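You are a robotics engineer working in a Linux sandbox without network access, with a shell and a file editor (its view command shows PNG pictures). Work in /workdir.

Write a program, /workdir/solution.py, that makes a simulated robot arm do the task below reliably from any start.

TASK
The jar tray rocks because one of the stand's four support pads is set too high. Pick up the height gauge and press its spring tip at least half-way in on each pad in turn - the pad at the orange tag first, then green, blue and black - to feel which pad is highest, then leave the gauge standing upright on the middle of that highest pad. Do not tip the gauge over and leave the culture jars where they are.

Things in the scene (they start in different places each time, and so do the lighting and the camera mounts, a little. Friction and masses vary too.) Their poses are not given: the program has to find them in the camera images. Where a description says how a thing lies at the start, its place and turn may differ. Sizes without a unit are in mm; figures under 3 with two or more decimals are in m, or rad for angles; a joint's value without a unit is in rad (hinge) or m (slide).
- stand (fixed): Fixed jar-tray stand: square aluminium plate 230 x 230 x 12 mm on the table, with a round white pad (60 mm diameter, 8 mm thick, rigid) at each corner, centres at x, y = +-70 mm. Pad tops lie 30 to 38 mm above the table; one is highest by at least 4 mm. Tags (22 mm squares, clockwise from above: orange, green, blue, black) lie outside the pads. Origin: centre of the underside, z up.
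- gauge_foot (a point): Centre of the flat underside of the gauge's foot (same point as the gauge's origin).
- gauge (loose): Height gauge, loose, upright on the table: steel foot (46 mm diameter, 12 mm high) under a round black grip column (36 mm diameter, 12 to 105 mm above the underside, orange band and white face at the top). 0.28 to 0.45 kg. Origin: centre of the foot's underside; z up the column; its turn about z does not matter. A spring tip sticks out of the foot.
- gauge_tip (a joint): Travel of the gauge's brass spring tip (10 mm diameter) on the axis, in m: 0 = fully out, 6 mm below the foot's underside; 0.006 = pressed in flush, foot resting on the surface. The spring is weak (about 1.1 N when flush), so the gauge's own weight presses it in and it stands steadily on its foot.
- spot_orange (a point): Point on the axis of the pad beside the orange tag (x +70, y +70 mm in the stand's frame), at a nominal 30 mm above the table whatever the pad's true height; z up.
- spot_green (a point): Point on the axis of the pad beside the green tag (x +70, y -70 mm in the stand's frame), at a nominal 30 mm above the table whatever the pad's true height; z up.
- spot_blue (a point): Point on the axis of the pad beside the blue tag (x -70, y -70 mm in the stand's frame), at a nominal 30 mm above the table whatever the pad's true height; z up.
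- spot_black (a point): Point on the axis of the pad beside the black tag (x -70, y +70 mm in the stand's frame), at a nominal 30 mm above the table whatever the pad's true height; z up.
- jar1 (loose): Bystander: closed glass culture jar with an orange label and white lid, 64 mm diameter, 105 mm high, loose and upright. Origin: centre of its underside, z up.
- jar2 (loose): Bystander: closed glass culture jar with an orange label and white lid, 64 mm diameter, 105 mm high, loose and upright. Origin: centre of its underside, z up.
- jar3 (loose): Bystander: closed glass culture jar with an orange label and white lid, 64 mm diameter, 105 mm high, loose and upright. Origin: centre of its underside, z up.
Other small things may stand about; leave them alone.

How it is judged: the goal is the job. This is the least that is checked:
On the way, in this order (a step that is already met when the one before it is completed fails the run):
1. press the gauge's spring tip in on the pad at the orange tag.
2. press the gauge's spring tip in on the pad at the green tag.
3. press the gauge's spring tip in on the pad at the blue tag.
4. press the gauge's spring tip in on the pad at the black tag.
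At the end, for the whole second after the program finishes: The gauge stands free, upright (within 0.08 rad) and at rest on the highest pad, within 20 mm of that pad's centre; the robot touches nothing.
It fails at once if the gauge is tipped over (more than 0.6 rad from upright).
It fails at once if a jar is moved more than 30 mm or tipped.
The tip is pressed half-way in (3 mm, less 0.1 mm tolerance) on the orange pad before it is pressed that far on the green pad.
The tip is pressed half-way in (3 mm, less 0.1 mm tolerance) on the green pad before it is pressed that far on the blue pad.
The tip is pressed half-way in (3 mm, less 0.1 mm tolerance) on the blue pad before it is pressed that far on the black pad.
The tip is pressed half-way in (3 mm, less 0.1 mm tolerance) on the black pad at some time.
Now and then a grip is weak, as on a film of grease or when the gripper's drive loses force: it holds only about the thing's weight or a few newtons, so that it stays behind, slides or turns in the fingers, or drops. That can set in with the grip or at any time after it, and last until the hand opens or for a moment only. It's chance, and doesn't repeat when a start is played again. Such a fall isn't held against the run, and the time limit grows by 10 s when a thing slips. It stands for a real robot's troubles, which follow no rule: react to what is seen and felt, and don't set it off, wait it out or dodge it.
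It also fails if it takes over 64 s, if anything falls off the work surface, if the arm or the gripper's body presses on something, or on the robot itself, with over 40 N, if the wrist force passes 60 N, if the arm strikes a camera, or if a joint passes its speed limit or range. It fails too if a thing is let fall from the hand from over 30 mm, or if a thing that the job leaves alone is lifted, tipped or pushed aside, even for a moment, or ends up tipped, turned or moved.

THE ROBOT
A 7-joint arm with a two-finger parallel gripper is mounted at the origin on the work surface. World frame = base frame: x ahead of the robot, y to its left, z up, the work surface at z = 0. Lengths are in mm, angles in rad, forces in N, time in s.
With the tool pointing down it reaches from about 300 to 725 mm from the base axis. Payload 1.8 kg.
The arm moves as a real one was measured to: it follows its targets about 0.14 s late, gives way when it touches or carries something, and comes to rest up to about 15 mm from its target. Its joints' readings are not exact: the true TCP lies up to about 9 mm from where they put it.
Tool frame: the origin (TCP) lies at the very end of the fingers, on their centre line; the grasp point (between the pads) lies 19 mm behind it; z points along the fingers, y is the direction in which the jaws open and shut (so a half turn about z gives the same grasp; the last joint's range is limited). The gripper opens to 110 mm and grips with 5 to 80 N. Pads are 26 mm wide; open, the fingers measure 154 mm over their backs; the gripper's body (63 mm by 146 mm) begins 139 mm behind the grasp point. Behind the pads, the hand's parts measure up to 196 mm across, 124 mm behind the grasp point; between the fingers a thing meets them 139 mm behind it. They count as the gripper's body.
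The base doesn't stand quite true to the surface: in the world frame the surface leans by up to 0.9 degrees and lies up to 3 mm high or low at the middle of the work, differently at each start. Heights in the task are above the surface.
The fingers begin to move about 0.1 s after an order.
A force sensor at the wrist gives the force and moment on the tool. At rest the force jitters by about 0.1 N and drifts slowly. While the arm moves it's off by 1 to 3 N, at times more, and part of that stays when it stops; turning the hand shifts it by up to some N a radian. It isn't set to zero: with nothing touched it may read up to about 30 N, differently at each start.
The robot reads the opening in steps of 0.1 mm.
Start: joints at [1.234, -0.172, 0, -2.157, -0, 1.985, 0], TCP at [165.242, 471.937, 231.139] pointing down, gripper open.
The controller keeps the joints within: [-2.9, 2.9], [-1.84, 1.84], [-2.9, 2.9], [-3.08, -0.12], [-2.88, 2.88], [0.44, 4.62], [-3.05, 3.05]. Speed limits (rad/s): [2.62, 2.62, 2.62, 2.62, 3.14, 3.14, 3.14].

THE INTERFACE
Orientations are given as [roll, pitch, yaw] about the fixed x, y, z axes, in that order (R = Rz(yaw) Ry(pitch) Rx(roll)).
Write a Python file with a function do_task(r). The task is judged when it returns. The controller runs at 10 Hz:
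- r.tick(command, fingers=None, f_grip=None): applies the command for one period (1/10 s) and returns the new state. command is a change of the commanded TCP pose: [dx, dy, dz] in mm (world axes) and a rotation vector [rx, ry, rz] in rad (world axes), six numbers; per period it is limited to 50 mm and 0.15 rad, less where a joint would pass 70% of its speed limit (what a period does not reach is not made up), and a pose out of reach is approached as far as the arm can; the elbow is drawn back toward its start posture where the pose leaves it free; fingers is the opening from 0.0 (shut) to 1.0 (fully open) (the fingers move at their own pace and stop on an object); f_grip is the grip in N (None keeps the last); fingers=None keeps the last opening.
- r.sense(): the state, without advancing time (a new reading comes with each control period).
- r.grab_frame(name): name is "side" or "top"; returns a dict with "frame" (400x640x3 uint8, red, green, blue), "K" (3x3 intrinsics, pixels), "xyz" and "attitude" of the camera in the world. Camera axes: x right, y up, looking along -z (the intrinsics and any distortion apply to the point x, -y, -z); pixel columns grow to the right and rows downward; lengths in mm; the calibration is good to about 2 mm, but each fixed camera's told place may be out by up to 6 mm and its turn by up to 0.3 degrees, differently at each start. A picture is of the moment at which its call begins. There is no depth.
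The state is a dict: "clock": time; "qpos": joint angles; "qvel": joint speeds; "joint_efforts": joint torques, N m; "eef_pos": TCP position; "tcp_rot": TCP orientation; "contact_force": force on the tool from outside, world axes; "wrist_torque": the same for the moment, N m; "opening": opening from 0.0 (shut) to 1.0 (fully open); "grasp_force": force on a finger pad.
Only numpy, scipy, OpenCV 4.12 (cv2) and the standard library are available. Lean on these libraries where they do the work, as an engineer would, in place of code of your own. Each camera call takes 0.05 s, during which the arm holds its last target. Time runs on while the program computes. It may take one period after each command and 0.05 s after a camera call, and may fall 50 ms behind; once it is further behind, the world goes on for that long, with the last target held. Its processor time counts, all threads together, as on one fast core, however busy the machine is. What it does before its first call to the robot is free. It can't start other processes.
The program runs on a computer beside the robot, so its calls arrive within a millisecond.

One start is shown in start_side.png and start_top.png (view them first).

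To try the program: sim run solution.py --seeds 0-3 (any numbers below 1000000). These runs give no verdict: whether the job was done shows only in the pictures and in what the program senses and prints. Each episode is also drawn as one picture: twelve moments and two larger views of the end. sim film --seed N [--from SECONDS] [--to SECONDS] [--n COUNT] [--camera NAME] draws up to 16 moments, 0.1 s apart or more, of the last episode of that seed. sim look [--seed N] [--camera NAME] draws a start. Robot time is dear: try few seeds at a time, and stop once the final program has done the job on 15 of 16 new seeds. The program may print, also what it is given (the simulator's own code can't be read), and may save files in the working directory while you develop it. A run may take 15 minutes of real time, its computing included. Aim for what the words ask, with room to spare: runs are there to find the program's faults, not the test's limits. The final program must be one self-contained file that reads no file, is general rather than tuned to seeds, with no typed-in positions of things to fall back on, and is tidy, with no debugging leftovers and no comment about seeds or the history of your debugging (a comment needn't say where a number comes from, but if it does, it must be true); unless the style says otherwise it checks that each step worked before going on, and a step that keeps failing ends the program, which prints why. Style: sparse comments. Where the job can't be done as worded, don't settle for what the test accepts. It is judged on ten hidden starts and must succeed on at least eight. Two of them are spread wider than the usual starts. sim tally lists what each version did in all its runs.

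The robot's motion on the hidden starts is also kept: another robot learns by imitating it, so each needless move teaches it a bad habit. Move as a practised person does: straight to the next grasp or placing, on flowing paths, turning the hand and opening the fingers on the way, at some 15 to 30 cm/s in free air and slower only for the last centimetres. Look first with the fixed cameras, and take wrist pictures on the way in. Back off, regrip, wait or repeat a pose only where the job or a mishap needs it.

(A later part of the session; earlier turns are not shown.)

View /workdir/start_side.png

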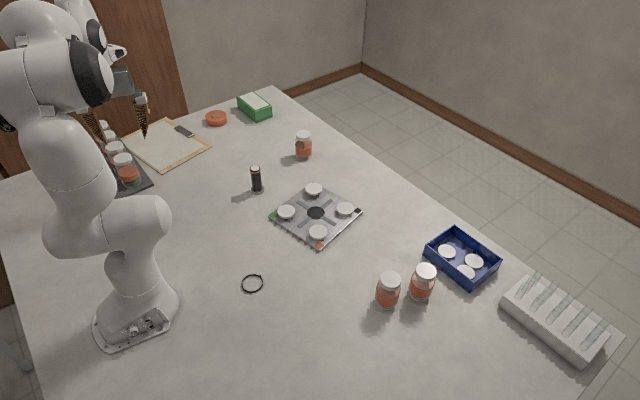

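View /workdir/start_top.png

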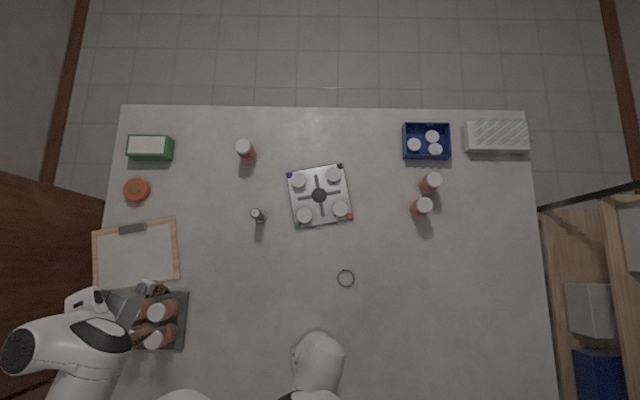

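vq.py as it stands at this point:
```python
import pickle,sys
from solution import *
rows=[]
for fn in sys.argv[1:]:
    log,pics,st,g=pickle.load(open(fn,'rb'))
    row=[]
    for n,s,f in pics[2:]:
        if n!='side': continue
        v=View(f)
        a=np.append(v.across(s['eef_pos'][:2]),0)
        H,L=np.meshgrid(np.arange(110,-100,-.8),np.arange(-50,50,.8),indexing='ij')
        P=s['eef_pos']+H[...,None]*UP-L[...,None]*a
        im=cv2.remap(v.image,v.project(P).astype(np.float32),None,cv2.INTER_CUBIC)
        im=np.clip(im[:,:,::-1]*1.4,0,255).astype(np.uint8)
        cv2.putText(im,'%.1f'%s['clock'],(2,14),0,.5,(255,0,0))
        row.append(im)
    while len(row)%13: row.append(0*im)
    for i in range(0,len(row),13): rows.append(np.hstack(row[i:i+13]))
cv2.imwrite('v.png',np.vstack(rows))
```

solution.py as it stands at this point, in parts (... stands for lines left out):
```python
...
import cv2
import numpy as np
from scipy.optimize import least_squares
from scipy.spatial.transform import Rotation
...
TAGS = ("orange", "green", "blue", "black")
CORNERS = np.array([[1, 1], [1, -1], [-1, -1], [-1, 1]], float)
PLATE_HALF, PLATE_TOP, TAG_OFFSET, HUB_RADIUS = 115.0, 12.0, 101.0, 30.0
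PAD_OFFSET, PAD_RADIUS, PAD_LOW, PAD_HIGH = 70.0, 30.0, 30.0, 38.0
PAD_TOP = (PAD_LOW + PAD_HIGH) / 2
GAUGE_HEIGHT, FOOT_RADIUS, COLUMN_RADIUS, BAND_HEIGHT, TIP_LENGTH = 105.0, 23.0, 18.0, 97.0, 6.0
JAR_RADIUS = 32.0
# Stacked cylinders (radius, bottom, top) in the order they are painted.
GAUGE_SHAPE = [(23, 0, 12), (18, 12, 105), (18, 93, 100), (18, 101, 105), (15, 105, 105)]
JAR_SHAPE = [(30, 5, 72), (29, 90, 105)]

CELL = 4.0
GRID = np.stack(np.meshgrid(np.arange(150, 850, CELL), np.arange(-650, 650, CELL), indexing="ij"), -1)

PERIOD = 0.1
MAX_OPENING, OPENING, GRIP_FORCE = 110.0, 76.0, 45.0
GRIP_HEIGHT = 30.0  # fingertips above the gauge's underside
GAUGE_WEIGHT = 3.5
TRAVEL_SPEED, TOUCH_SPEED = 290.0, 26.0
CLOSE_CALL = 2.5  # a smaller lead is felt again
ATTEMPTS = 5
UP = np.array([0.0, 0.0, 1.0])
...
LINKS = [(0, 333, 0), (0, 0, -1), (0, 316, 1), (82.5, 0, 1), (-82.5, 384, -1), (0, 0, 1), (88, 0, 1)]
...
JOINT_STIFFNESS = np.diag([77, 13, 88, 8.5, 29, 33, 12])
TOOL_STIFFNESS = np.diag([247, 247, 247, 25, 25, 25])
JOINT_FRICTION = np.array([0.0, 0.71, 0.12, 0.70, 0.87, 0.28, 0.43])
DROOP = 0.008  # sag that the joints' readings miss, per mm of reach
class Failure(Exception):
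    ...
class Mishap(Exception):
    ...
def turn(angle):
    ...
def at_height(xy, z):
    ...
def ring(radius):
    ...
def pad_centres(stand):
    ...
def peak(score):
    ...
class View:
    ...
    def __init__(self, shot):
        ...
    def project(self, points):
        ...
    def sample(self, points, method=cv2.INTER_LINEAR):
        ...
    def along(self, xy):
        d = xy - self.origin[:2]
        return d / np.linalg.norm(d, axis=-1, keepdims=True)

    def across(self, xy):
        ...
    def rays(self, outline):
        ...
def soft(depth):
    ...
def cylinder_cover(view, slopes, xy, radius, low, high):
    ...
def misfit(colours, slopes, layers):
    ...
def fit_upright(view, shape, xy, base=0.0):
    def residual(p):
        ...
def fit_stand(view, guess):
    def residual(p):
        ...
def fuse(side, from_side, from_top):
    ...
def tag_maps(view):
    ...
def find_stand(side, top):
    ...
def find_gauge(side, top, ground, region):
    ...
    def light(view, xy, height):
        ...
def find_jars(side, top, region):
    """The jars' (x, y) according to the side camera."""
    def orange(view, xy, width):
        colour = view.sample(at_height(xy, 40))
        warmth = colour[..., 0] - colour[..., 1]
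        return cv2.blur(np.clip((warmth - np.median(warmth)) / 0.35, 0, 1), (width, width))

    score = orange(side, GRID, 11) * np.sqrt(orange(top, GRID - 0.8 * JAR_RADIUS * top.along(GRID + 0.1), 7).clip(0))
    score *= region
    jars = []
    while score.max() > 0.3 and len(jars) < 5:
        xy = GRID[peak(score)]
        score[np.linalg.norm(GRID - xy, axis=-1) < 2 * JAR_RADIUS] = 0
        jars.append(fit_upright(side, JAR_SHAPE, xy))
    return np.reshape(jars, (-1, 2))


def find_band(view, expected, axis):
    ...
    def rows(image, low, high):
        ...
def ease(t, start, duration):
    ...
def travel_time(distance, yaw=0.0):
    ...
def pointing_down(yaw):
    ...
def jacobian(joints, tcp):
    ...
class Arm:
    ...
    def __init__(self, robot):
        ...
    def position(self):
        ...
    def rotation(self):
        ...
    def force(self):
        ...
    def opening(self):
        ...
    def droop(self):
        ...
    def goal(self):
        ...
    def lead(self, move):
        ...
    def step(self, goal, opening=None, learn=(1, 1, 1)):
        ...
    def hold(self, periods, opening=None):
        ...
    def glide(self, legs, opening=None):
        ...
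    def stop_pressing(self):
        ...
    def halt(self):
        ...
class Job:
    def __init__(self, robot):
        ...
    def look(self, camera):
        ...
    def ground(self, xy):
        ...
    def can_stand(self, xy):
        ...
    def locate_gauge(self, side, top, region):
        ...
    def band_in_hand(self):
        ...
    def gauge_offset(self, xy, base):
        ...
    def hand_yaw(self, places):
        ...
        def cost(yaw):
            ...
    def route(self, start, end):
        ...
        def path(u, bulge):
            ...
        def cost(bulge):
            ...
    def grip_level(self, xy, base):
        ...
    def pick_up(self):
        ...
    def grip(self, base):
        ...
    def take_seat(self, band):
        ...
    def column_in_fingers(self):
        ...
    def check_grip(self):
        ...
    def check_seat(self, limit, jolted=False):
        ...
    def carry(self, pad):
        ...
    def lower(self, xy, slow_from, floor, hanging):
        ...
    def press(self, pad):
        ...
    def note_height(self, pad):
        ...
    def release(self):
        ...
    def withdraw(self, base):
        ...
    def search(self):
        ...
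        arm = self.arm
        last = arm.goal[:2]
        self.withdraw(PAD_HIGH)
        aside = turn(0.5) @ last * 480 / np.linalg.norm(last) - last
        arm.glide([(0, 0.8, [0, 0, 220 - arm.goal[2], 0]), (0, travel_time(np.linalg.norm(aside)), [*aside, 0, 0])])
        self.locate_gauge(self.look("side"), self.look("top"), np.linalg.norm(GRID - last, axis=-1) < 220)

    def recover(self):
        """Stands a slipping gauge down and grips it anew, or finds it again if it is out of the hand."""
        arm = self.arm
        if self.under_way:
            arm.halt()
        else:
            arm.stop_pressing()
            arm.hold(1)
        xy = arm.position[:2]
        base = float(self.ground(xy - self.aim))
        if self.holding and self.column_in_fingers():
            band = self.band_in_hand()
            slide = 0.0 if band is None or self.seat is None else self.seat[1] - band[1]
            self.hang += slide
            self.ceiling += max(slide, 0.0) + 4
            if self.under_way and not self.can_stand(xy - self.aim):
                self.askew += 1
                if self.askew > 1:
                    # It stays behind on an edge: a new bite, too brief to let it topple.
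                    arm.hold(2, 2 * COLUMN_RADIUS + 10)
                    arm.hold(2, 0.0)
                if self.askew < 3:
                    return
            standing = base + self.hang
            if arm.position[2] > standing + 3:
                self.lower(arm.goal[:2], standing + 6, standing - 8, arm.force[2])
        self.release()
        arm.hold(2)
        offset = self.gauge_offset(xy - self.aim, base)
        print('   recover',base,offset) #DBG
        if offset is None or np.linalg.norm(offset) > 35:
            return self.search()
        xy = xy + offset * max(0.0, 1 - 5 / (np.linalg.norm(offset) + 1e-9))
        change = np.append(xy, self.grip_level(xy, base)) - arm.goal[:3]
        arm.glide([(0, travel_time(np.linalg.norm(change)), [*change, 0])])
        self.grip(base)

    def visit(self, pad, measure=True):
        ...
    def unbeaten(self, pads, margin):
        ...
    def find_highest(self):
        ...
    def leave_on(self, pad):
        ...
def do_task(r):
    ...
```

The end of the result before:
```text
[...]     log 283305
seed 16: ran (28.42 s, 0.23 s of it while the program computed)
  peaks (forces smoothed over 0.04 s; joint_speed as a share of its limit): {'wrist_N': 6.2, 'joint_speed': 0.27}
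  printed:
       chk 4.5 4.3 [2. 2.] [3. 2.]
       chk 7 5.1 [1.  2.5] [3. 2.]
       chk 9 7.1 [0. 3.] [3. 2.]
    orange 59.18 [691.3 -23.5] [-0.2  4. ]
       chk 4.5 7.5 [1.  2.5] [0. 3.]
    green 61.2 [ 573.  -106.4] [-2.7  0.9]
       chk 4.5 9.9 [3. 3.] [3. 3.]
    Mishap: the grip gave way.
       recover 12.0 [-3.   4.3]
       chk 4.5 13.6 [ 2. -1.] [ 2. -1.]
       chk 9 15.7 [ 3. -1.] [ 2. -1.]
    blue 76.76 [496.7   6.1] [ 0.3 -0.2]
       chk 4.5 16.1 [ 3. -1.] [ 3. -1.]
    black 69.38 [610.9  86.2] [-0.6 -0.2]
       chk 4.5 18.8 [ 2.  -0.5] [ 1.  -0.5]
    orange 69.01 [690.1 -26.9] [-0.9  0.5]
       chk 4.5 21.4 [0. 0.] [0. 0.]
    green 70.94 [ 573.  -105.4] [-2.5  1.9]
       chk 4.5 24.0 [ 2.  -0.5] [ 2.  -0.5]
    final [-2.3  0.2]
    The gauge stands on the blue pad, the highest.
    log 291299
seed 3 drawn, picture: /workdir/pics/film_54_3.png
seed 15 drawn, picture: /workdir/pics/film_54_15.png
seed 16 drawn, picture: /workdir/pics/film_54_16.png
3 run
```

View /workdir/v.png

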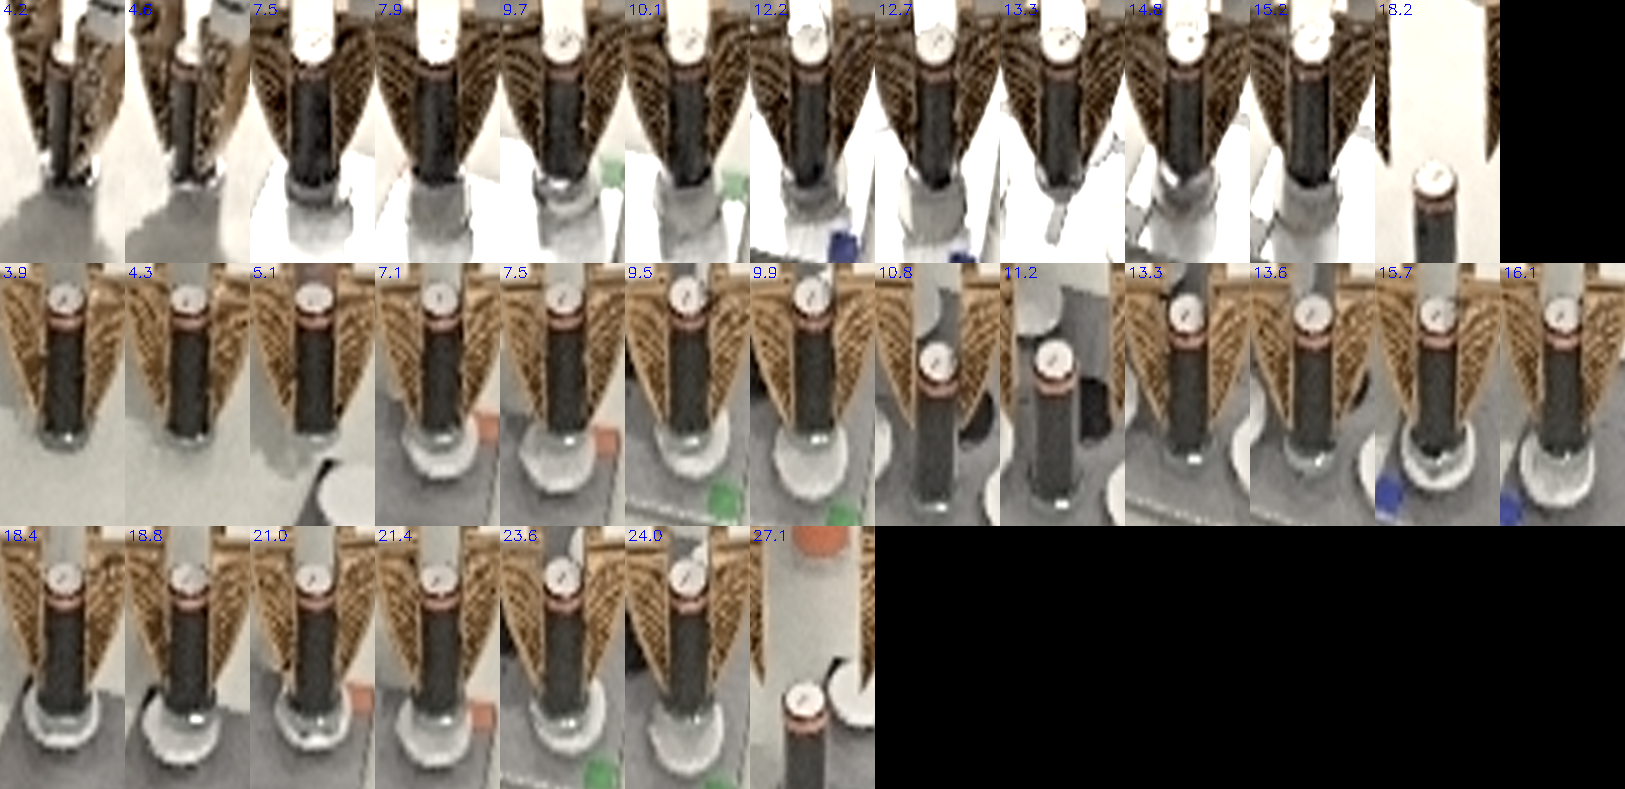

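```bash
cd /workdir; python3 - <<'E'
s=open('solution.py').read()
i=s.index("                self.askew += 1");j=s.index("            standing = base")
s=s[:i]+'''                self.askew += 1
                if self.askew > 1 or arm.position[2] - self.hang < base + 9:
                    self.bite_again()
                if self.askew < 3:
                    return
'''+s[j:]
s=s.replace('''    def recover(self):''','''    def bite_again(self):
        """Renews the grip on a gauge that has landed by an edge, too briefly to let it topple."""
        arm = self.arm
        lower, before = max(0.0, self.hang - 60), arm.position[2]
        arm.glide([(0, 0.2 + lower / 150, [0, 0, -lower, 0])], 2 * COLUMN_RADIUS + 10)
        arm.hold(3, 0.0)
        self.hang -= before - arm.position[2]
        self.ceiling -= before - arm.position[2]

    def recover(self):''')
open('solution.py','w').write(s)
E
sed 's/^INJ={}/INJ={283305:(5.2,5,36.5,1),291299:(10.05,5,36.5,0)}/' wrap.py | cat solution.py - > dev.py; sim run dev.py --seeds 15,16 | grep -v 'chk 5'; python3 vq.py data/r283305.pkl data/r291299.pkl; sed -n '/^class Job/,$p' solution.py
```

View /workdir/v.png

```text
seed 15: ran (27.28 s, 0.23 s of it while the program computed)
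  peaks (forces smoothed over 0.04 s; joint_speed as a share of its limit): {'wrist_N': 7.34, 'joint_speed': 0.38}
  printed:
       chk 4.5 4.0 [1.  2.5] [1.  3.5]
    Mishap: the grip gave way.
       chk 4.5 6.9 [4. 8.] [1.  3.5]
    Mishap: the gauge has to be straightened.
       recover 34.0 [-1.8  3.9]
       chk 4.5 12.9 [ 5.  -0.5] [6.  0.5]
       chk 9 14.7 [6. 0.] [6.  0.5]
    orange 63.05 [ 563.7 -150. ] [ 0.5 -1.4]
       chk 4.5 15.1 [ 6. -1.] [6. 0.]
    green 70.4 [527.2 -16.3] [ 1.  -1.7]
       chk 4.5 17.6 [ 5.  -0.5] [5.  0.5]
    blue 64.63 [660.6  23.2] [-0.4 -0.6]
       chk 4.5 20.1 [ 5.  -2.5] [ 4. -1.]
    black 63.68 [ 697.5 -110.1] [-0.6  0.5]
       chk 4.5 22.7 [ 6. -3.] [ 5. -2.]
    final [-0.3  2.9]
    The gauge stands on the green pad, the highest.
    log 283305
seed 16: ran (17.94 s, 0.34 s of it while the program computed)
  peaks (forces smoothed over 0.04 s; joint_speed as a share of its limit): {'wrist_N': 8.87, 'joint_speed': 0.27}
  printed:
       chk 4.5 4.3 [3.  1.5] [2. 2.]
       chk 9 7.0 [0.  2.5] [2. 2.]
    orange 59.18 [690.6 -23. ] [-0.3  4.1]
       chk 4.5 7.5 [1.  2.5] [0.  2.5]
    green 61.2 [ 572.9 -106.3] [-2.7  0.9]
       chk 4.5 9.9 [3.  2.5] [3. 3.]
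    Mishap: the grip gave way.
       chk 4.5 11.0 [ 3.  -5.5] [3. 3.]
    Mishap: the gauge moved -8 mm in the fingers.
       chk 4.5 12.5 [2. 8.] [3. 3.]
    Mishap: the gauge moved +5 mm in the fingers.
       recover 12.0 None
    Stopped: the gauge is not seen standing upright within reach.
    log 291299
seed 15 drawn, picture: /workdir/pics/film_56_15.png
seed 16 drawn, picture: /workdir/pics/film_56_16.png
2 run
class Job:
    def __init__(self, robot):
        self.robot, self.arm = robot, Arm(robot)
        self.side, top = self.look("side"), self.look("top")
        by_side, by_top = find_stand(self.side, top)
        self.stand = np.append(fuse(self.side, by_side[:2], by_top[:2]), (by_side[2] + by_top[2]) / 2)
        self.pads = pad_centres(self.stand)
        self.side_bias = by_side[:2] - self.stand[:2]
        self.locate_gauge(self.side, top, self.ground(GRID) == 0)
        nearby = np.minimum(np.linalg.norm(GRID - self.gauge, axis=-1), np.linalg.norm(GRID - self.stand[:2], axis=-1))
        self.jars = find_jars(self.side, top, nearby < 280) - self.side_bias
        self.yaw = self.hand_yaw(self.pads)
        self.aim = np.zeros(2)  # where the TCP goes to centre the gauge, relative to a pad
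        self.holding = False
        self.hang = GRIP_HEIGHT  # TCP above the gauge's underside
        self.ceiling = 0.0  # the highest the TCP can be when the foot meets a pad
        self.width = 2 * COLUMN_RADIUS  # opening with the gauge gripped
        self.seat = None  # offset of the band when the gauge was last seen in the hand
        self.grip_number = 0  # heights compare only within one unbroken grip
        self.readings = {}  # pad: (grip number, TCP height), the latest last
        self.resting_on = None
        self.under_way = False  # the gauge is off the ground
        self.askew = 0  # slips with nowhere to stand it, made good on the next pad

    def look(self, camera):
        return View(self.robot.grab_frame(camera))

    def ground(self, xy):
        local = np.abs((xy - self.stand[:2]) @ turn(self.stand[2]))
        on_pad = np.linalg.norm(local - PAD_OFFSET, axis=-1) < PAD_RADIUS
        return np.where(on_pad, PAD_TOP, np.where(local.max(-1) < PLATE_HALF, PLATE_TOP, 0.0))

    def can_stand(self, xy):
        """Whether the gauge can be put down here: on level ground, but not on a pad out of turn."""
        gaps = np.linalg.norm(self.pads - xy, axis=1)
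        if gaps.min() < 14:
            return gaps.argmin() <= len(self.readings)
        return np.ptp(self.ground(xy + ring(FOOT_RADIUS + 14))) == 0 and gaps.min() > PAD_RADIUS

    def locate_gauge(self, side, top, region):
        radius = np.linalg.norm(GRID, axis=-1)
        by_side, by_top = find_gauge(side, top, self.ground, region & (radius > 270) & (radius < 780))
        self.gauge = fuse(side, by_side, by_top)

    def band_in_hand(self):
        axis = -self.arm.rotation.as_matrix()[:, 2]
        expected = self.arm.position + (BAND_HEIGHT - self.hang) * axis + np.append(self.side_bias, -self.arm.droop)
        return find_band(self.look("side"), expected, axis)

    def gauge_offset(self, xy, base):
        """Where the side camera sees the standing gauge relative to a point at the height base, or None."""
        expected = at_height(xy + self.side_bias, base + BAND_HEIGHT)
        band = find_band(self.look("side"), expected, UP)
        if band is None:
            return None
        sight = expected - self.side.origin
        return band[0] * self.side.across(xy) - band[1] * sight[:2] / sight[2]

    def hand_yaw(self, places):
        """The yaw that best shows the gauge between the fingers to the side camera and keeps them off the jars."""
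        def cost(yaw):
            local = np.abs((self.jars[:, None] - places) @ turn(yaw))
            gap = np.linalg.norm((local - [15, OPENING / 2 + 32]).clip(0), axis=-1) - JAR_RADIUS
            return abs(yaw - facing) + max(0.0, 16 - gap.min(initial=np.inf))

        x, y = self.side.along(places.mean(0))
        facing = np.arctan2(y, x)
        return min(facing + np.linspace(-1.6, 1.6, 65), key=cost)

    def route(self, start, end):
        """The straightest path, as a function of progress from 0 to 1, that keeps the hand clear of the jars."""
        def path(u, bulge):
            return start + u * (end - start) + np.sin(np.pi * u) * bulge * normal

        def cost(bulge):
            gaps = np.linalg.norm(path(np.linspace(0, 1, 40)[:, None], bulge)[:, None] - self.jars, axis=-1)
            needed = np.minimum(JAR_RADIUS + 70, gaps[[0, -1]].min(0))
            return abs(bulge) + 50 * (needed - gaps.min(0)).clip(0).sum()

        normal = turn(np.pi / 2) @ (end - start) / (np.linalg.norm(end - start) + 1e-9)
        least = min(range(-150, 151, 10), key=cost)
        return lambda u: path(u, least)

    def grip_level(self, xy, base):
        """The height to grip at; beside a pad the open fingers have to stay above it."""
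        beside_pad = np.linalg.norm(self.pads - xy, axis=1).min() < 90
        return max(base + GRIP_HEIGHT, PAD_HIGH + 12 if beside_pad else 0.0)

    def pick_up(self):
        """Swoops over the gauge, down around it, and grips."""
        arm, base = self.arm, float(self.ground(self.gauge))
        level = self.grip_level(self.gauge, base)
        change = np.array([*self.gauge, level, self.hand_yaw(self.gauge[None])]) - arm.goal
        over = travel_time(np.linalg.norm(change[:2]), change[3])
        down = 1.25 * travel_time(abs(change[2]))
        clear = np.clip(1 - (base + GAUGE_HEIGHT + 22 - level) / abs(change[2]), 0, 1)
        start = max(0.0, over - down * np.arccos(1 - 2 * clear) / np.pi)
        arm.glide([(0, over, change * [1, 1, 0, 1]), (start, down, change * [0, 0, 1, 0])], OPENING)
        self.grip(base)

    def grip(self, base):
        """Closes on the gauge, which stands at the height base."""
        arm = self.arm
        for _ in range(10):
            if np.linalg.norm(arm.position - arm.goal[:3]) < 3.5:
                break
            arm.step(arm.goal, learn=2.5)
        for _ in range(8):
            before = arm.opening
            arm.hold(1, 0.0)
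            if arm.opening < 20 or (arm.state["grasp_force"] > 1 and abs(arm.opening - before) < 0.5):
                break
        self.grip_number += 1
        self.holding, self.askew, self.width = True, 0, arm.opening
        self.hang = arm.position[2] - base
        self.ceiling = self.hang + PAD_HIGH + 7
        self.take_seat(self.band_in_hand())
        self.check_grip()

    def take_seat(self, band):
        self.seat = band
        if band is not None:
            self.aim += 0.7 * (-np.clip(band[0], -12, 12) * self.side.across(self.arm.position[:2]) - self.aim)

    def column_in_fingers(self):
        return 20 < self.arm.opening < 2 * COLUMN_RADIUS + 6

    def check_grip(self):
        if not self.column_in_fingers():
            raise Mishap("the column is not between the fingers")
        if not self.askew and (self.arm.state["grasp_force"] < GRIP_FORCE / 2 or abs(self.arm.opening - self.width) > 2):
            raise Mishap("the grip gave way")

    def check_seat(self, limit, jolted=False):
        """Looks whether the gauge has moved in the fingers."""
        band = self.band_in_hand()
        print('   chk',limit,round(self.arm.state['clock'],1),band,self.seat) #DBG
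        if self.seat is not None:
            if band is None and jolted:
                raise Mishap("the gauge has left its place in the fingers")
            if band is not None and abs(band[1] - self.seat[1]) > limit:
                raise Mishap(f"the gauge moved {band[1] - self.seat[1]:+.0f} mm in the fingers")
        return band

    def carry(self, pad):
        """Lifts the gauge and takes it over the pad; returns the wrist force with the gauge hanging."""
        arm = self.arm
        self.resting_on = None
        arm.stop_pressing()
        arm.load = GAUGE_WEIGHT
        origin = arm.goal
        path = self.route(origin[:2], self.pads[pad] + self.aim)
        progress = np.linspace(0, 1, 50)
        points = path(ease(progress, 0, 1)[:, None])
        length = np.linalg.norm(np.diff(points, axis=0), axis=1).sum()
        over = travel_time(length, self.yaw - origin[3])

        # Clear the surface at once, and the pads before the foot comes near them.
        rise = max(self.ceiling + TIP_LENGTH + 6 - origin[2], 0.0 if self.under_way else TIP_LENGTH + 12)
        first = min(rise, 26.0)
        near = over * progress[(np.linalg.norm(points[:, None] - self.pads, axis=-1).min(1) < 85).argmax()]
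        climb = travel_time(rise - first) if rise > first + 1 else 0.0
        wait = max(0.0, climb - near - 0.2)

        start, forces = np.inf, []
        for t in np.arange(PERIOD, 10, PERIOD):
            u = ease(t, start, over)
            z = first * ease(t, 0, 0.5) + (rise - first) * ease(t, start + near - climb, climb + PERIOD)
            goal = np.array([*path(u), origin[2] + z, origin[3] + u * (self.yaw - origin[3])])
            arm.step(goal, learn=(1, 1, t > 0.55))
            self.check_grip()
            if start == np.inf:
                if rise < 12 or arm.position[2] > origin[2] + TIP_LENGTH + 1:
                    self.check_seat(4.5)
                    self.under_way = True
                    start = t + wait - PERIOD / 2
                continue
            forces.append(arm.force)
            jolt = arm.force - np.median(forces, 0)
            if np.linalg.norm(jolt) > 15:
                raise Mishap("the gauge struck something")
            if jolt[2] > 2.2 or np.linalg.norm(jolt[:2]) > 5:
                self.check_seat(7, jolted=True)
            if t + 1.5 * PERIOD > start + over:
                return np.median(forces[-10:], 0)[2]
        raise Failure("the arm does not lift the gauge")

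    def lower(self, xy, slow_from, floor, hanging):
        """Goes down until the gauge's foot, not just its weak spring tip, bears; False if it never does."""
        arm = self.arm
        goal = np.append(xy, arm.goal[2:])
        speed, loaded = 0.0, 0
        while goal[2] > floor:
            before = arm.position[2]
            speed = min(speed + 25, TOUCH_SPEED + 3 * max(0.0, goal[2] - slow_from - 3))
            goal[2] -= PERIOD * (12 if loaded else speed)
            arm.step(goal, learn=0 if loaded else (2, 2, 0))
            load = arm.force[2] - hanging
            loaded = loaded + 1 if load > 2.6 else 0
            if loaded > 5 or (loaded > 1 and load > 3.5 and before - arm.position[2] < 0.5):
                return True
        return False

    def press(self, pad):
        hanging = self.carry(pad)
        grip_number, height = self.readings.get(pad, (None, None))
        known = grip_number == self.grip_number and not self.askew
        slow_from = height + self.arm.droop + 5 if known else self.ceiling
        felt = self.lower(self.pads[pad] + self.aim, slow_from, self.ceiling - 42, hanging)
        self.under_way = False
        if not felt:
            raise Mishap(f"the {TAGS[pad]} pad was not felt")

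    def note_height(self, pad):
        """Records the pad's height, provided the gauge sits in the fingers as before."""
        height = self.arm.position[2]
        comparable = any(number == self.grip_number for number, _ in self.readings.values())
        if self.askew:
            raise Mishap("the gauge has to be straightened")
        self.check_grip()
        band = self.check_seat(5.5 if comparable else 9)
        print(TAGS[pad], round(height-self.arm.droop,2), self.arm.position[:2], self.arm.position[:2]-self.pads[pad]-self.aim) #DBG
        if not -(20 if comparable else 26) < height - self.ceiling < 6:
            raise Mishap(f"the gauge stopped at the wrong height for the {TAGS[pad]} pad")
        self.take_seat(band)
        self.ceiling = min(self.ceiling, height + PAD_HIGH - PAD_LOW + 3)
        self.readings.pop(pad, None)
        self.readings[pad] = (self.grip_number, height - self.arm.droop)

    def release(self):
        self.arm.stop_pressing()
        self.arm.load = 0.0
        self.arm.hold(2, OPENING)
        self.holding, self.under_way, self.resting_on = False, False, None

    def withdraw(self, base):
        arm = self.arm
        rise = max(base + GAUGE_HEIGHT + 25 - arm.goal[2], 0.0)
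        arm.glide([(0, travel_time(rise), [0, 0, rise, 0])])

    def search(self):
        """Swings the arm out of the top camera's way and finds the gauge again."""
        arm = self.arm
        last = arm.goal[:2]
        self.withdraw(PAD_HIGH)
        aside = turn(0.5) @ last * 480 / np.linalg.norm(last) - last
        arm.glide([(0, 0.8, [0, 0, 220 - arm.goal[2], 0]), (0, travel_time(np.linalg.norm(aside)), [*aside, 0, 0])])
        self.locate_gauge(self.look("side"), self.look("top"), np.linalg.norm(GRID - last, axis=-1) < 220)

    def bite_again(self):
        """Renews the grip on a gauge that has landed by an edge, too briefly to let it topple."""
        arm = self.arm
        lower, before = max(0.0, self.hang - 60), arm.position[2]
        arm.glide([(0, 0.2 + lower / 150, [0, 0, -lower, 0])], 2 * COLUMN_RADIUS + 10)
        arm.hold(3, 0.0)
        self.hang -= before - arm.position[2]
        self.ceiling -= before - arm.position[2]

    def recover(self):
        """Stands a slipping gauge down and grips it anew, or finds it again if it is out of the hand."""
        arm = self.arm
        if self.under_way:
            arm.halt()
        else:
            arm.stop_pressing()
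            arm.hold(1)
        xy = arm.position[:2]
        base = float(self.ground(xy - self.aim))
        if self.holding and self.column_in_fingers():
            band = self.band_in_hand()
            slide = 0.0 if band is None or self.seat is None else self.seat[1] - band[1]
            self.hang += slide
            self.ceiling += max(slide, 0.0) + 4
            if self.under_way and not self.can_stand(xy - self.aim):
                self.askew += 1
                if self.askew > 1 or arm.position[2] - self.hang < base + 9:
                    self.bite_again()
                if self.askew < 3:
                    return
            standing = base + self.hang
            if arm.position[2] > standing + 3:
                self.lower(arm.goal[:2], standing + 6, standing - 8, arm.force[2])
        self.release()
        arm.hold(2)
        offset = self.gauge_offset(xy - self.aim, base)
        print('   recover',base,offset) #DBG
        if offset is None or np.linalg.norm(offset) > 35:
            return self.search()
        xy = xy + offset * max(0.0, 1 - 5 / (np.linalg.norm(offset) + 1e-9))
        change = np.append(xy, self.grip_level(xy, base)) - arm.goal[:3]
        arm.glide([(0, travel_time(np.linalg.norm(change)), [*change, 0])])
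        self.grip(base)

    def visit(self, pad, measure=True):
        """Presses the gauge on the pad, making good any mishap on the way."""
        troubled = False
        for _ in range(ATTEMPTS):
            try:
                if troubled:
                    self.recover()
                if not self.holding:
                    self.pick_up()
                self.press(pad)
                if measure:
                    self.note_height(pad)
                self.resting_on = pad
                return
            except Mishap as mishap:
                print(f"Mishap: {mishap}.")
                troubled = True
        raise Failure(f"the gauge could not be pressed on the {TAGS[pad]} pad")

    def unbeaten(self, pads, margin):
        readings = [self.readings[pad] for pad in pads]
        return [pad for pad, (number, height) in zip(pads, readings)
                if not any(n == number and h > height + margin for n, h in readings)]

    def find_highest(self):
        for pad in range(len(TAGS)):
            self.visit(pad)
        rivals = self.unbeaten(range(len(TAGS)), CLOSE_CALL)
        for _ in range(ATTEMPTS):
            if len(rivals) == 1:
                return rivals[0]
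            oldest = next(pad for pad in self.readings if pad in rivals)
            self.visit(oldest)
            rivals = self.unbeaten(rivals, 0.0)
        raise Failure("the pads' heights could not be compared")

    def leave_on(self, pad):
        for _ in range(ATTEMPTS):
            if self.resting_on != pad:
                self.visit(pad, measure=False)
            self.release()
            self.withdraw(PAD_HIGH)
            self.arm.hold(1)
            offset = self.gauge_offset(self.pads[pad], PAD_HIGH - 1)
            print('final',offset) #DBG
            if offset is not None and np.linalg.norm(offset) < 15:
                return
            self.search()
            if np.linalg.norm(self.gauge - self.pads[pad]) < 12:
                return
        raise Failure(f"the gauge does not stay on the middle of the {TAGS[pad]} pad")


def do_task(r):
    try:
        job = Job(r)
        highest = job.find_highest()
        job.leave_on(highest)
        print(f"The gauge stands on the {TAGS[highest]} pad, the highest.")
    except Failure as reason:
        print(f"Stopped: {reason}.")
```

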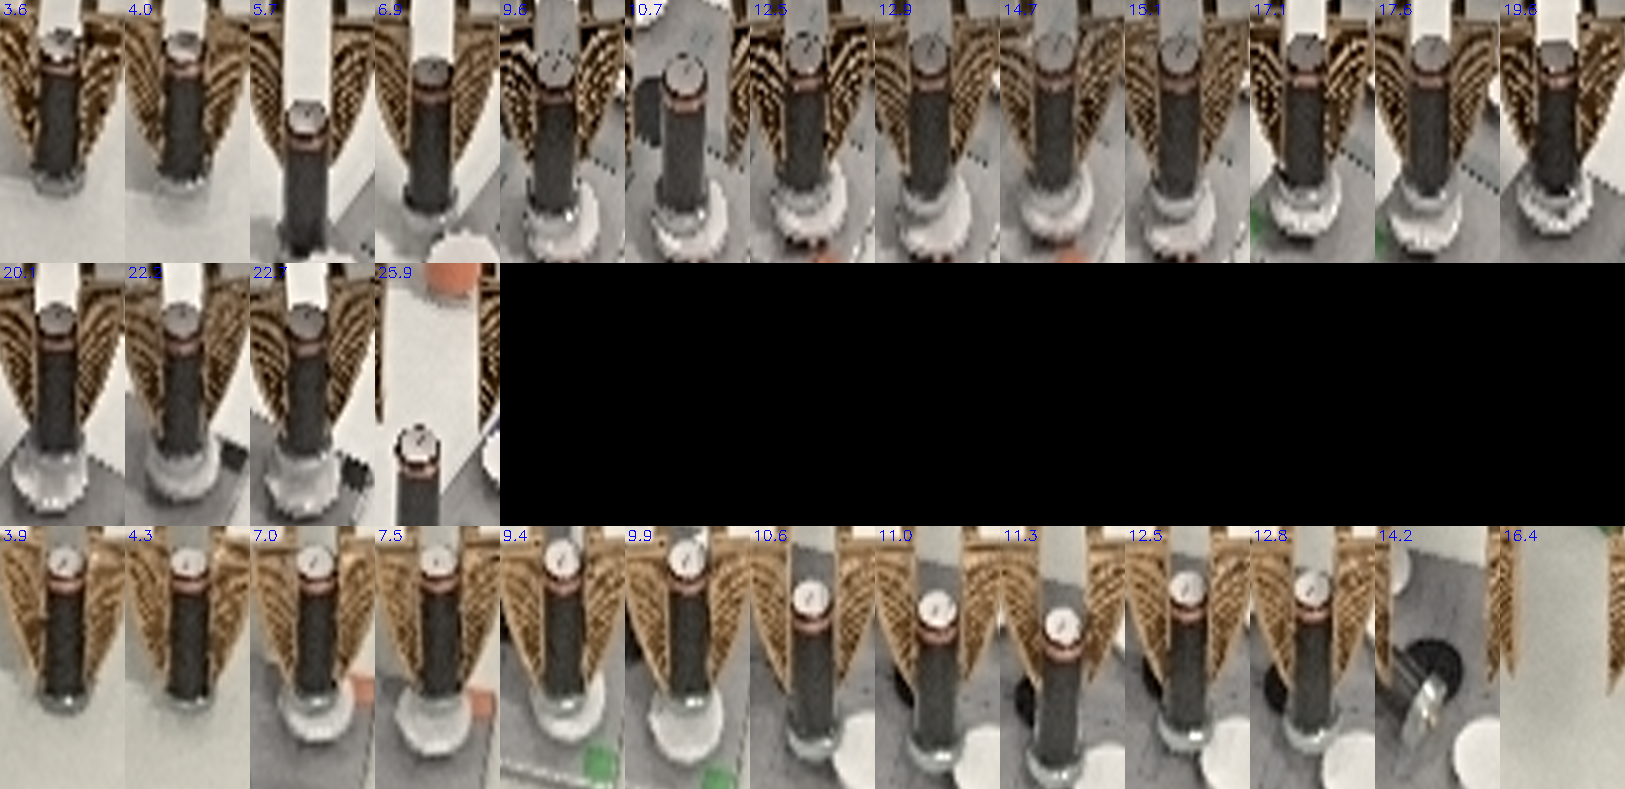

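```bash
cd /workdir; python3 - <<'E'
s=open('solution.py').read()
def rep(a,b):
    global s
    assert s.count(a)==1,(s.count(a),a)
    s=s.replace(a,b)
def between(a,b,new):
    global s
    i=s.index(a);j=s.index(b,i)
    s=s[:i]+new+s[j:]
between("    def bite_again","    def recover",'''    def allow_for_slide(self):
        band = self.band_in_hand()
        slide = 0.0 if band is None or self.seat is None else self.seat[1] - band[1]
        self.hang += slide
        self.ceiling = self.hang + PAD_HIGH + 10

    def bite_again(self):
        """Renews the grip on a gauge that has landed by an edge, too briefly to let it topple."""
        depth = max(0.0, self.hang - 60)
        self.arm.glide([(0, 0.2 + depth / 150, [0, 0, -depth, 0])], 2 * COLUMN_RADIUS + 10)
        self.arm.hold(3, 0.0)
        self.hang -= depth
        self.allow_for_slide()

''')
between("            band = self.band_in_hand()\n            slide","            standing = base",'''            self.allow_for_slide()
            if self.under_way and not self.can_stand(xy - self.aim):
                if self.askew or arm.position[2] - self.hang < base + 9:
                    self.bite_again()
                self.askew = True
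                return
''')
rep("self.askew = 0  # slips with nowhere to stand it, made good on the next pad","self.askew = False  # it slipped with nowhere to stand it, and is straightened on the next pad")
rep("self.width = True, 0,","self.width = True, False,")
rep("if loaded > 5 or (loaded > 1 and load > 3.5 and before - arm.position[2] < 0.5):","if loaded > 1 and load > 4 and before - arm.position[2] < 0.5:")
rep('''        if not self.askew and (self.arm.state["grasp_force"] < GRIP_FORCE / 2 or abs(self.arm.opening - self.width) > 2):
''','''        weak = self.arm.state["grasp_force"] < GRIP_FORCE / 2 or abs(self.arm.opening - self.width) > 2
        if weak and not self.askew:
''')
rep("GAUGE_SHAPE = [(23, 0, 12), (18, 12, 105)","GAUGE_SHAPE = [(23, 0, 12), (18, 12, 105)")
rep('''    score = orange(side, GRID, 11) * np.sqrt(orange(top, GRID - 0.8 * JAR_RADIUS * top.along(GRID + 0.1), 7).clip(0))
    score *= region
''','''    near_wall = GRID - 0.8 * JAR_RADIUS * top.along(GRID)
    score = orange(side, GRID, 11) * np.sqrt(orange(top, near_wall, 7).clip(0)) * region
''')
rep("return d / np.linalg.norm(d, axis=-1, keepdims=True)","return d / (np.linalg.norm(d, axis=-1, keepdims=True) + 1e-9)")
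rep('''        nearby = np.minimum(np.linalg.norm(GRID - self.gauge, axis=-1), np.linalg.norm(GRID - self.stand[:2], axis=-1))
''','''        nearby = np.linalg.norm([GRID - self.gauge, GRID - self.stand[:2]], axis=-1).min(0)
''')
rep('''    def withdraw(self, base):
        arm = self.arm
        rise = max(base + GAUGE_HEIGHT + 25 - arm.goal[2], 0.0)
        arm.glide(''','''    def withdraw(self):
        rise = max(PAD_HIGH + GAUGE_HEIGHT + 25 - self.arm.goal[2], 0.0)
        self.arm.glide(''')
s=s.replace("self.withdraw(PAD_HIGH)","self.withdraw()")
rep('''        print(f"The gauge stands on the {TAGS[highest]} pad, the highest.")''','''        print(f"The gauge stands on the {TAGS[highest]} pad, the highest.")''')
open('dbg.py','w').write(s)
open('solution.py','w').write(''.join(l for l in s.splitlines(True) if '#DBG' not in l))
E
awk 'length>120' solution.py; python3 -m pyflakes solution.py 2>&1 | head
sed 's/^INJ={}/INJ={291299:(10.05,5,36.5,0)}/' wrap.py | cat dbg.py - > dev.py; sim run dev.py --seeds 16 | grep -v 'chk 5'
cat solution.py wrap.py > dev.py; sim run dev.py --seeds 100-107 | grep -v drawn
```

```text
seed 16: ran (27.52 s, 0.23 s of it while the program computed)
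  peaks (forces smoothed over 0.04 s; joint_speed as a share of its limit): {'wrist_N': 6.74, 'joint_speed': 0.27}
  printed:
       chk 4.5 4.3 [2. 2.] [3. 2.]
       chk 7 5.1 [1.  2.5] [3. 2.]
       chk 9 7.1 [0. 3.] [3. 2.]
    orange 59.18 [691.3 -23.5] [-0.2  4. ]
       chk 4.5 7.5 [1.  2.5] [0. 3.]
    green 61.18 [ 573.1 -106.4] [-2.6  0.9]
       chk 4.5 10.0 [3.  2.5] [3. 3.]
    Mishap: the grip gave way.
       recover 34.0 [ 0.1 -1.5]
       chk 4.5 12.8 [ 2. -2.] [ 1. -2.]
       chk 9 14.9 [ 2.  -2.5] [ 1. -2.]
    blue 68.69 [496.1   5.6] [ 0.4 -1.1]
       chk 4.5 15.3 [ 3.  -2.5] [ 2.  -2.5]
    black 61.33 [609.9  86.5] [-0.9 -0.5]
       chk 4.5 17.9 [ 1.  -1.5] [ 2. -2.]
    orange 60.94 [690.4 -27.3] [-0.9  0.4]
       chk 4.5 20.5 [ 1.  -1.5] [ 0.  -1.5]
    green 62.9 [ 572.9 -105.5] [-2.7  1.8]
       chk 4.5 23.0 [ 2.  -2.5] [ 2. -2.]
    final [-1.4 -0.4]
    The gauge stands on the blue pad, the highest.
    log 291299
seed 16 drawn, picture: /workdir/pics/film_57_16.png
1 run
seed 100: ran (17.31 s, 0.21 s of it while the program computed)
  peaks (forces smoothed over 0.04 s; joint_speed as a share of its limit): {'wrist_N': 4.96, 'joint_speed': 0.32}
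  printed:
    The gauge stands on the black pad, the highest.
    log 315828
seed 101: ran (16.68 s, 0.28 s of it while the program computed)
  peaks (forces smoothed over 0.04 s; joint_speed as a share of its limit): {'wrist_N': 7.49, 'joint_speed': 0.23}
  printed:
    The gauge stands on the black pad, the highest.
    log 277406
seed 102: ran (20.25 s, 0.25 s of it while the program computed)
  peaks (forces smoothed over 0.04 s; joint_speed as a share of its limit): {'wrist_N': 6.65, 'joint_speed': 0.28}
  printed:
    The gauge stands on the green pad, the highest.
    log 288272
seed 103: ran (21.3 s, 0.25 s of it while the program computed)
  peaks (forces smoothed over 0.04 s; joint_speed as a share of its limit): {'wrist_N': 7.6, 'joint_speed': 0.29}
  printed:
    The gauge stands on the orange pad, the highest.
    log 291647
seed 104: ran (18.91 s, 0.26 s of it while the program computed)
  peaks (forces smoothed over 0.04 s; joint_speed as a share of its limit): {'wrist_N': 5.46, 'joint_speed': 0.37}
  printed:
    The gauge stands on the green pad, the highest.
    log 320800
seed 105: ran (22.73 s, 0.33 s of it while the program computed)
  peaks (forces smoothed over 0.04 s; joint_speed as a share of its limit): {'wrist_N': 7.04, 'joint_speed': 0.28}
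  printed:
    Mishap: the column is not between the fingers.
    The gauge stands on the black pad, the highest.
    log 292262
seed 106: ran (20.17 s, 0.22 s of it while the program computed)
  peaks (forces smoothed over 0.04 s; joint_speed as a share of its limit): {'wrist_N': 6.55, 'joint_speed': 0.33}
  printed:
    The gauge stands on the green pad, the highest.
    log 275764
seed 107: ran (16.1 s, 0.2 s of it while the program computed)
  peaks (forces smoothed over 0.04 s; joint_speed as a share of its limit): {'wrist_N': 7.29, 'joint_speed': 0.3}
  printed:
    The gauge stands on the black pad, the highest.
    log 288707
8 run
```

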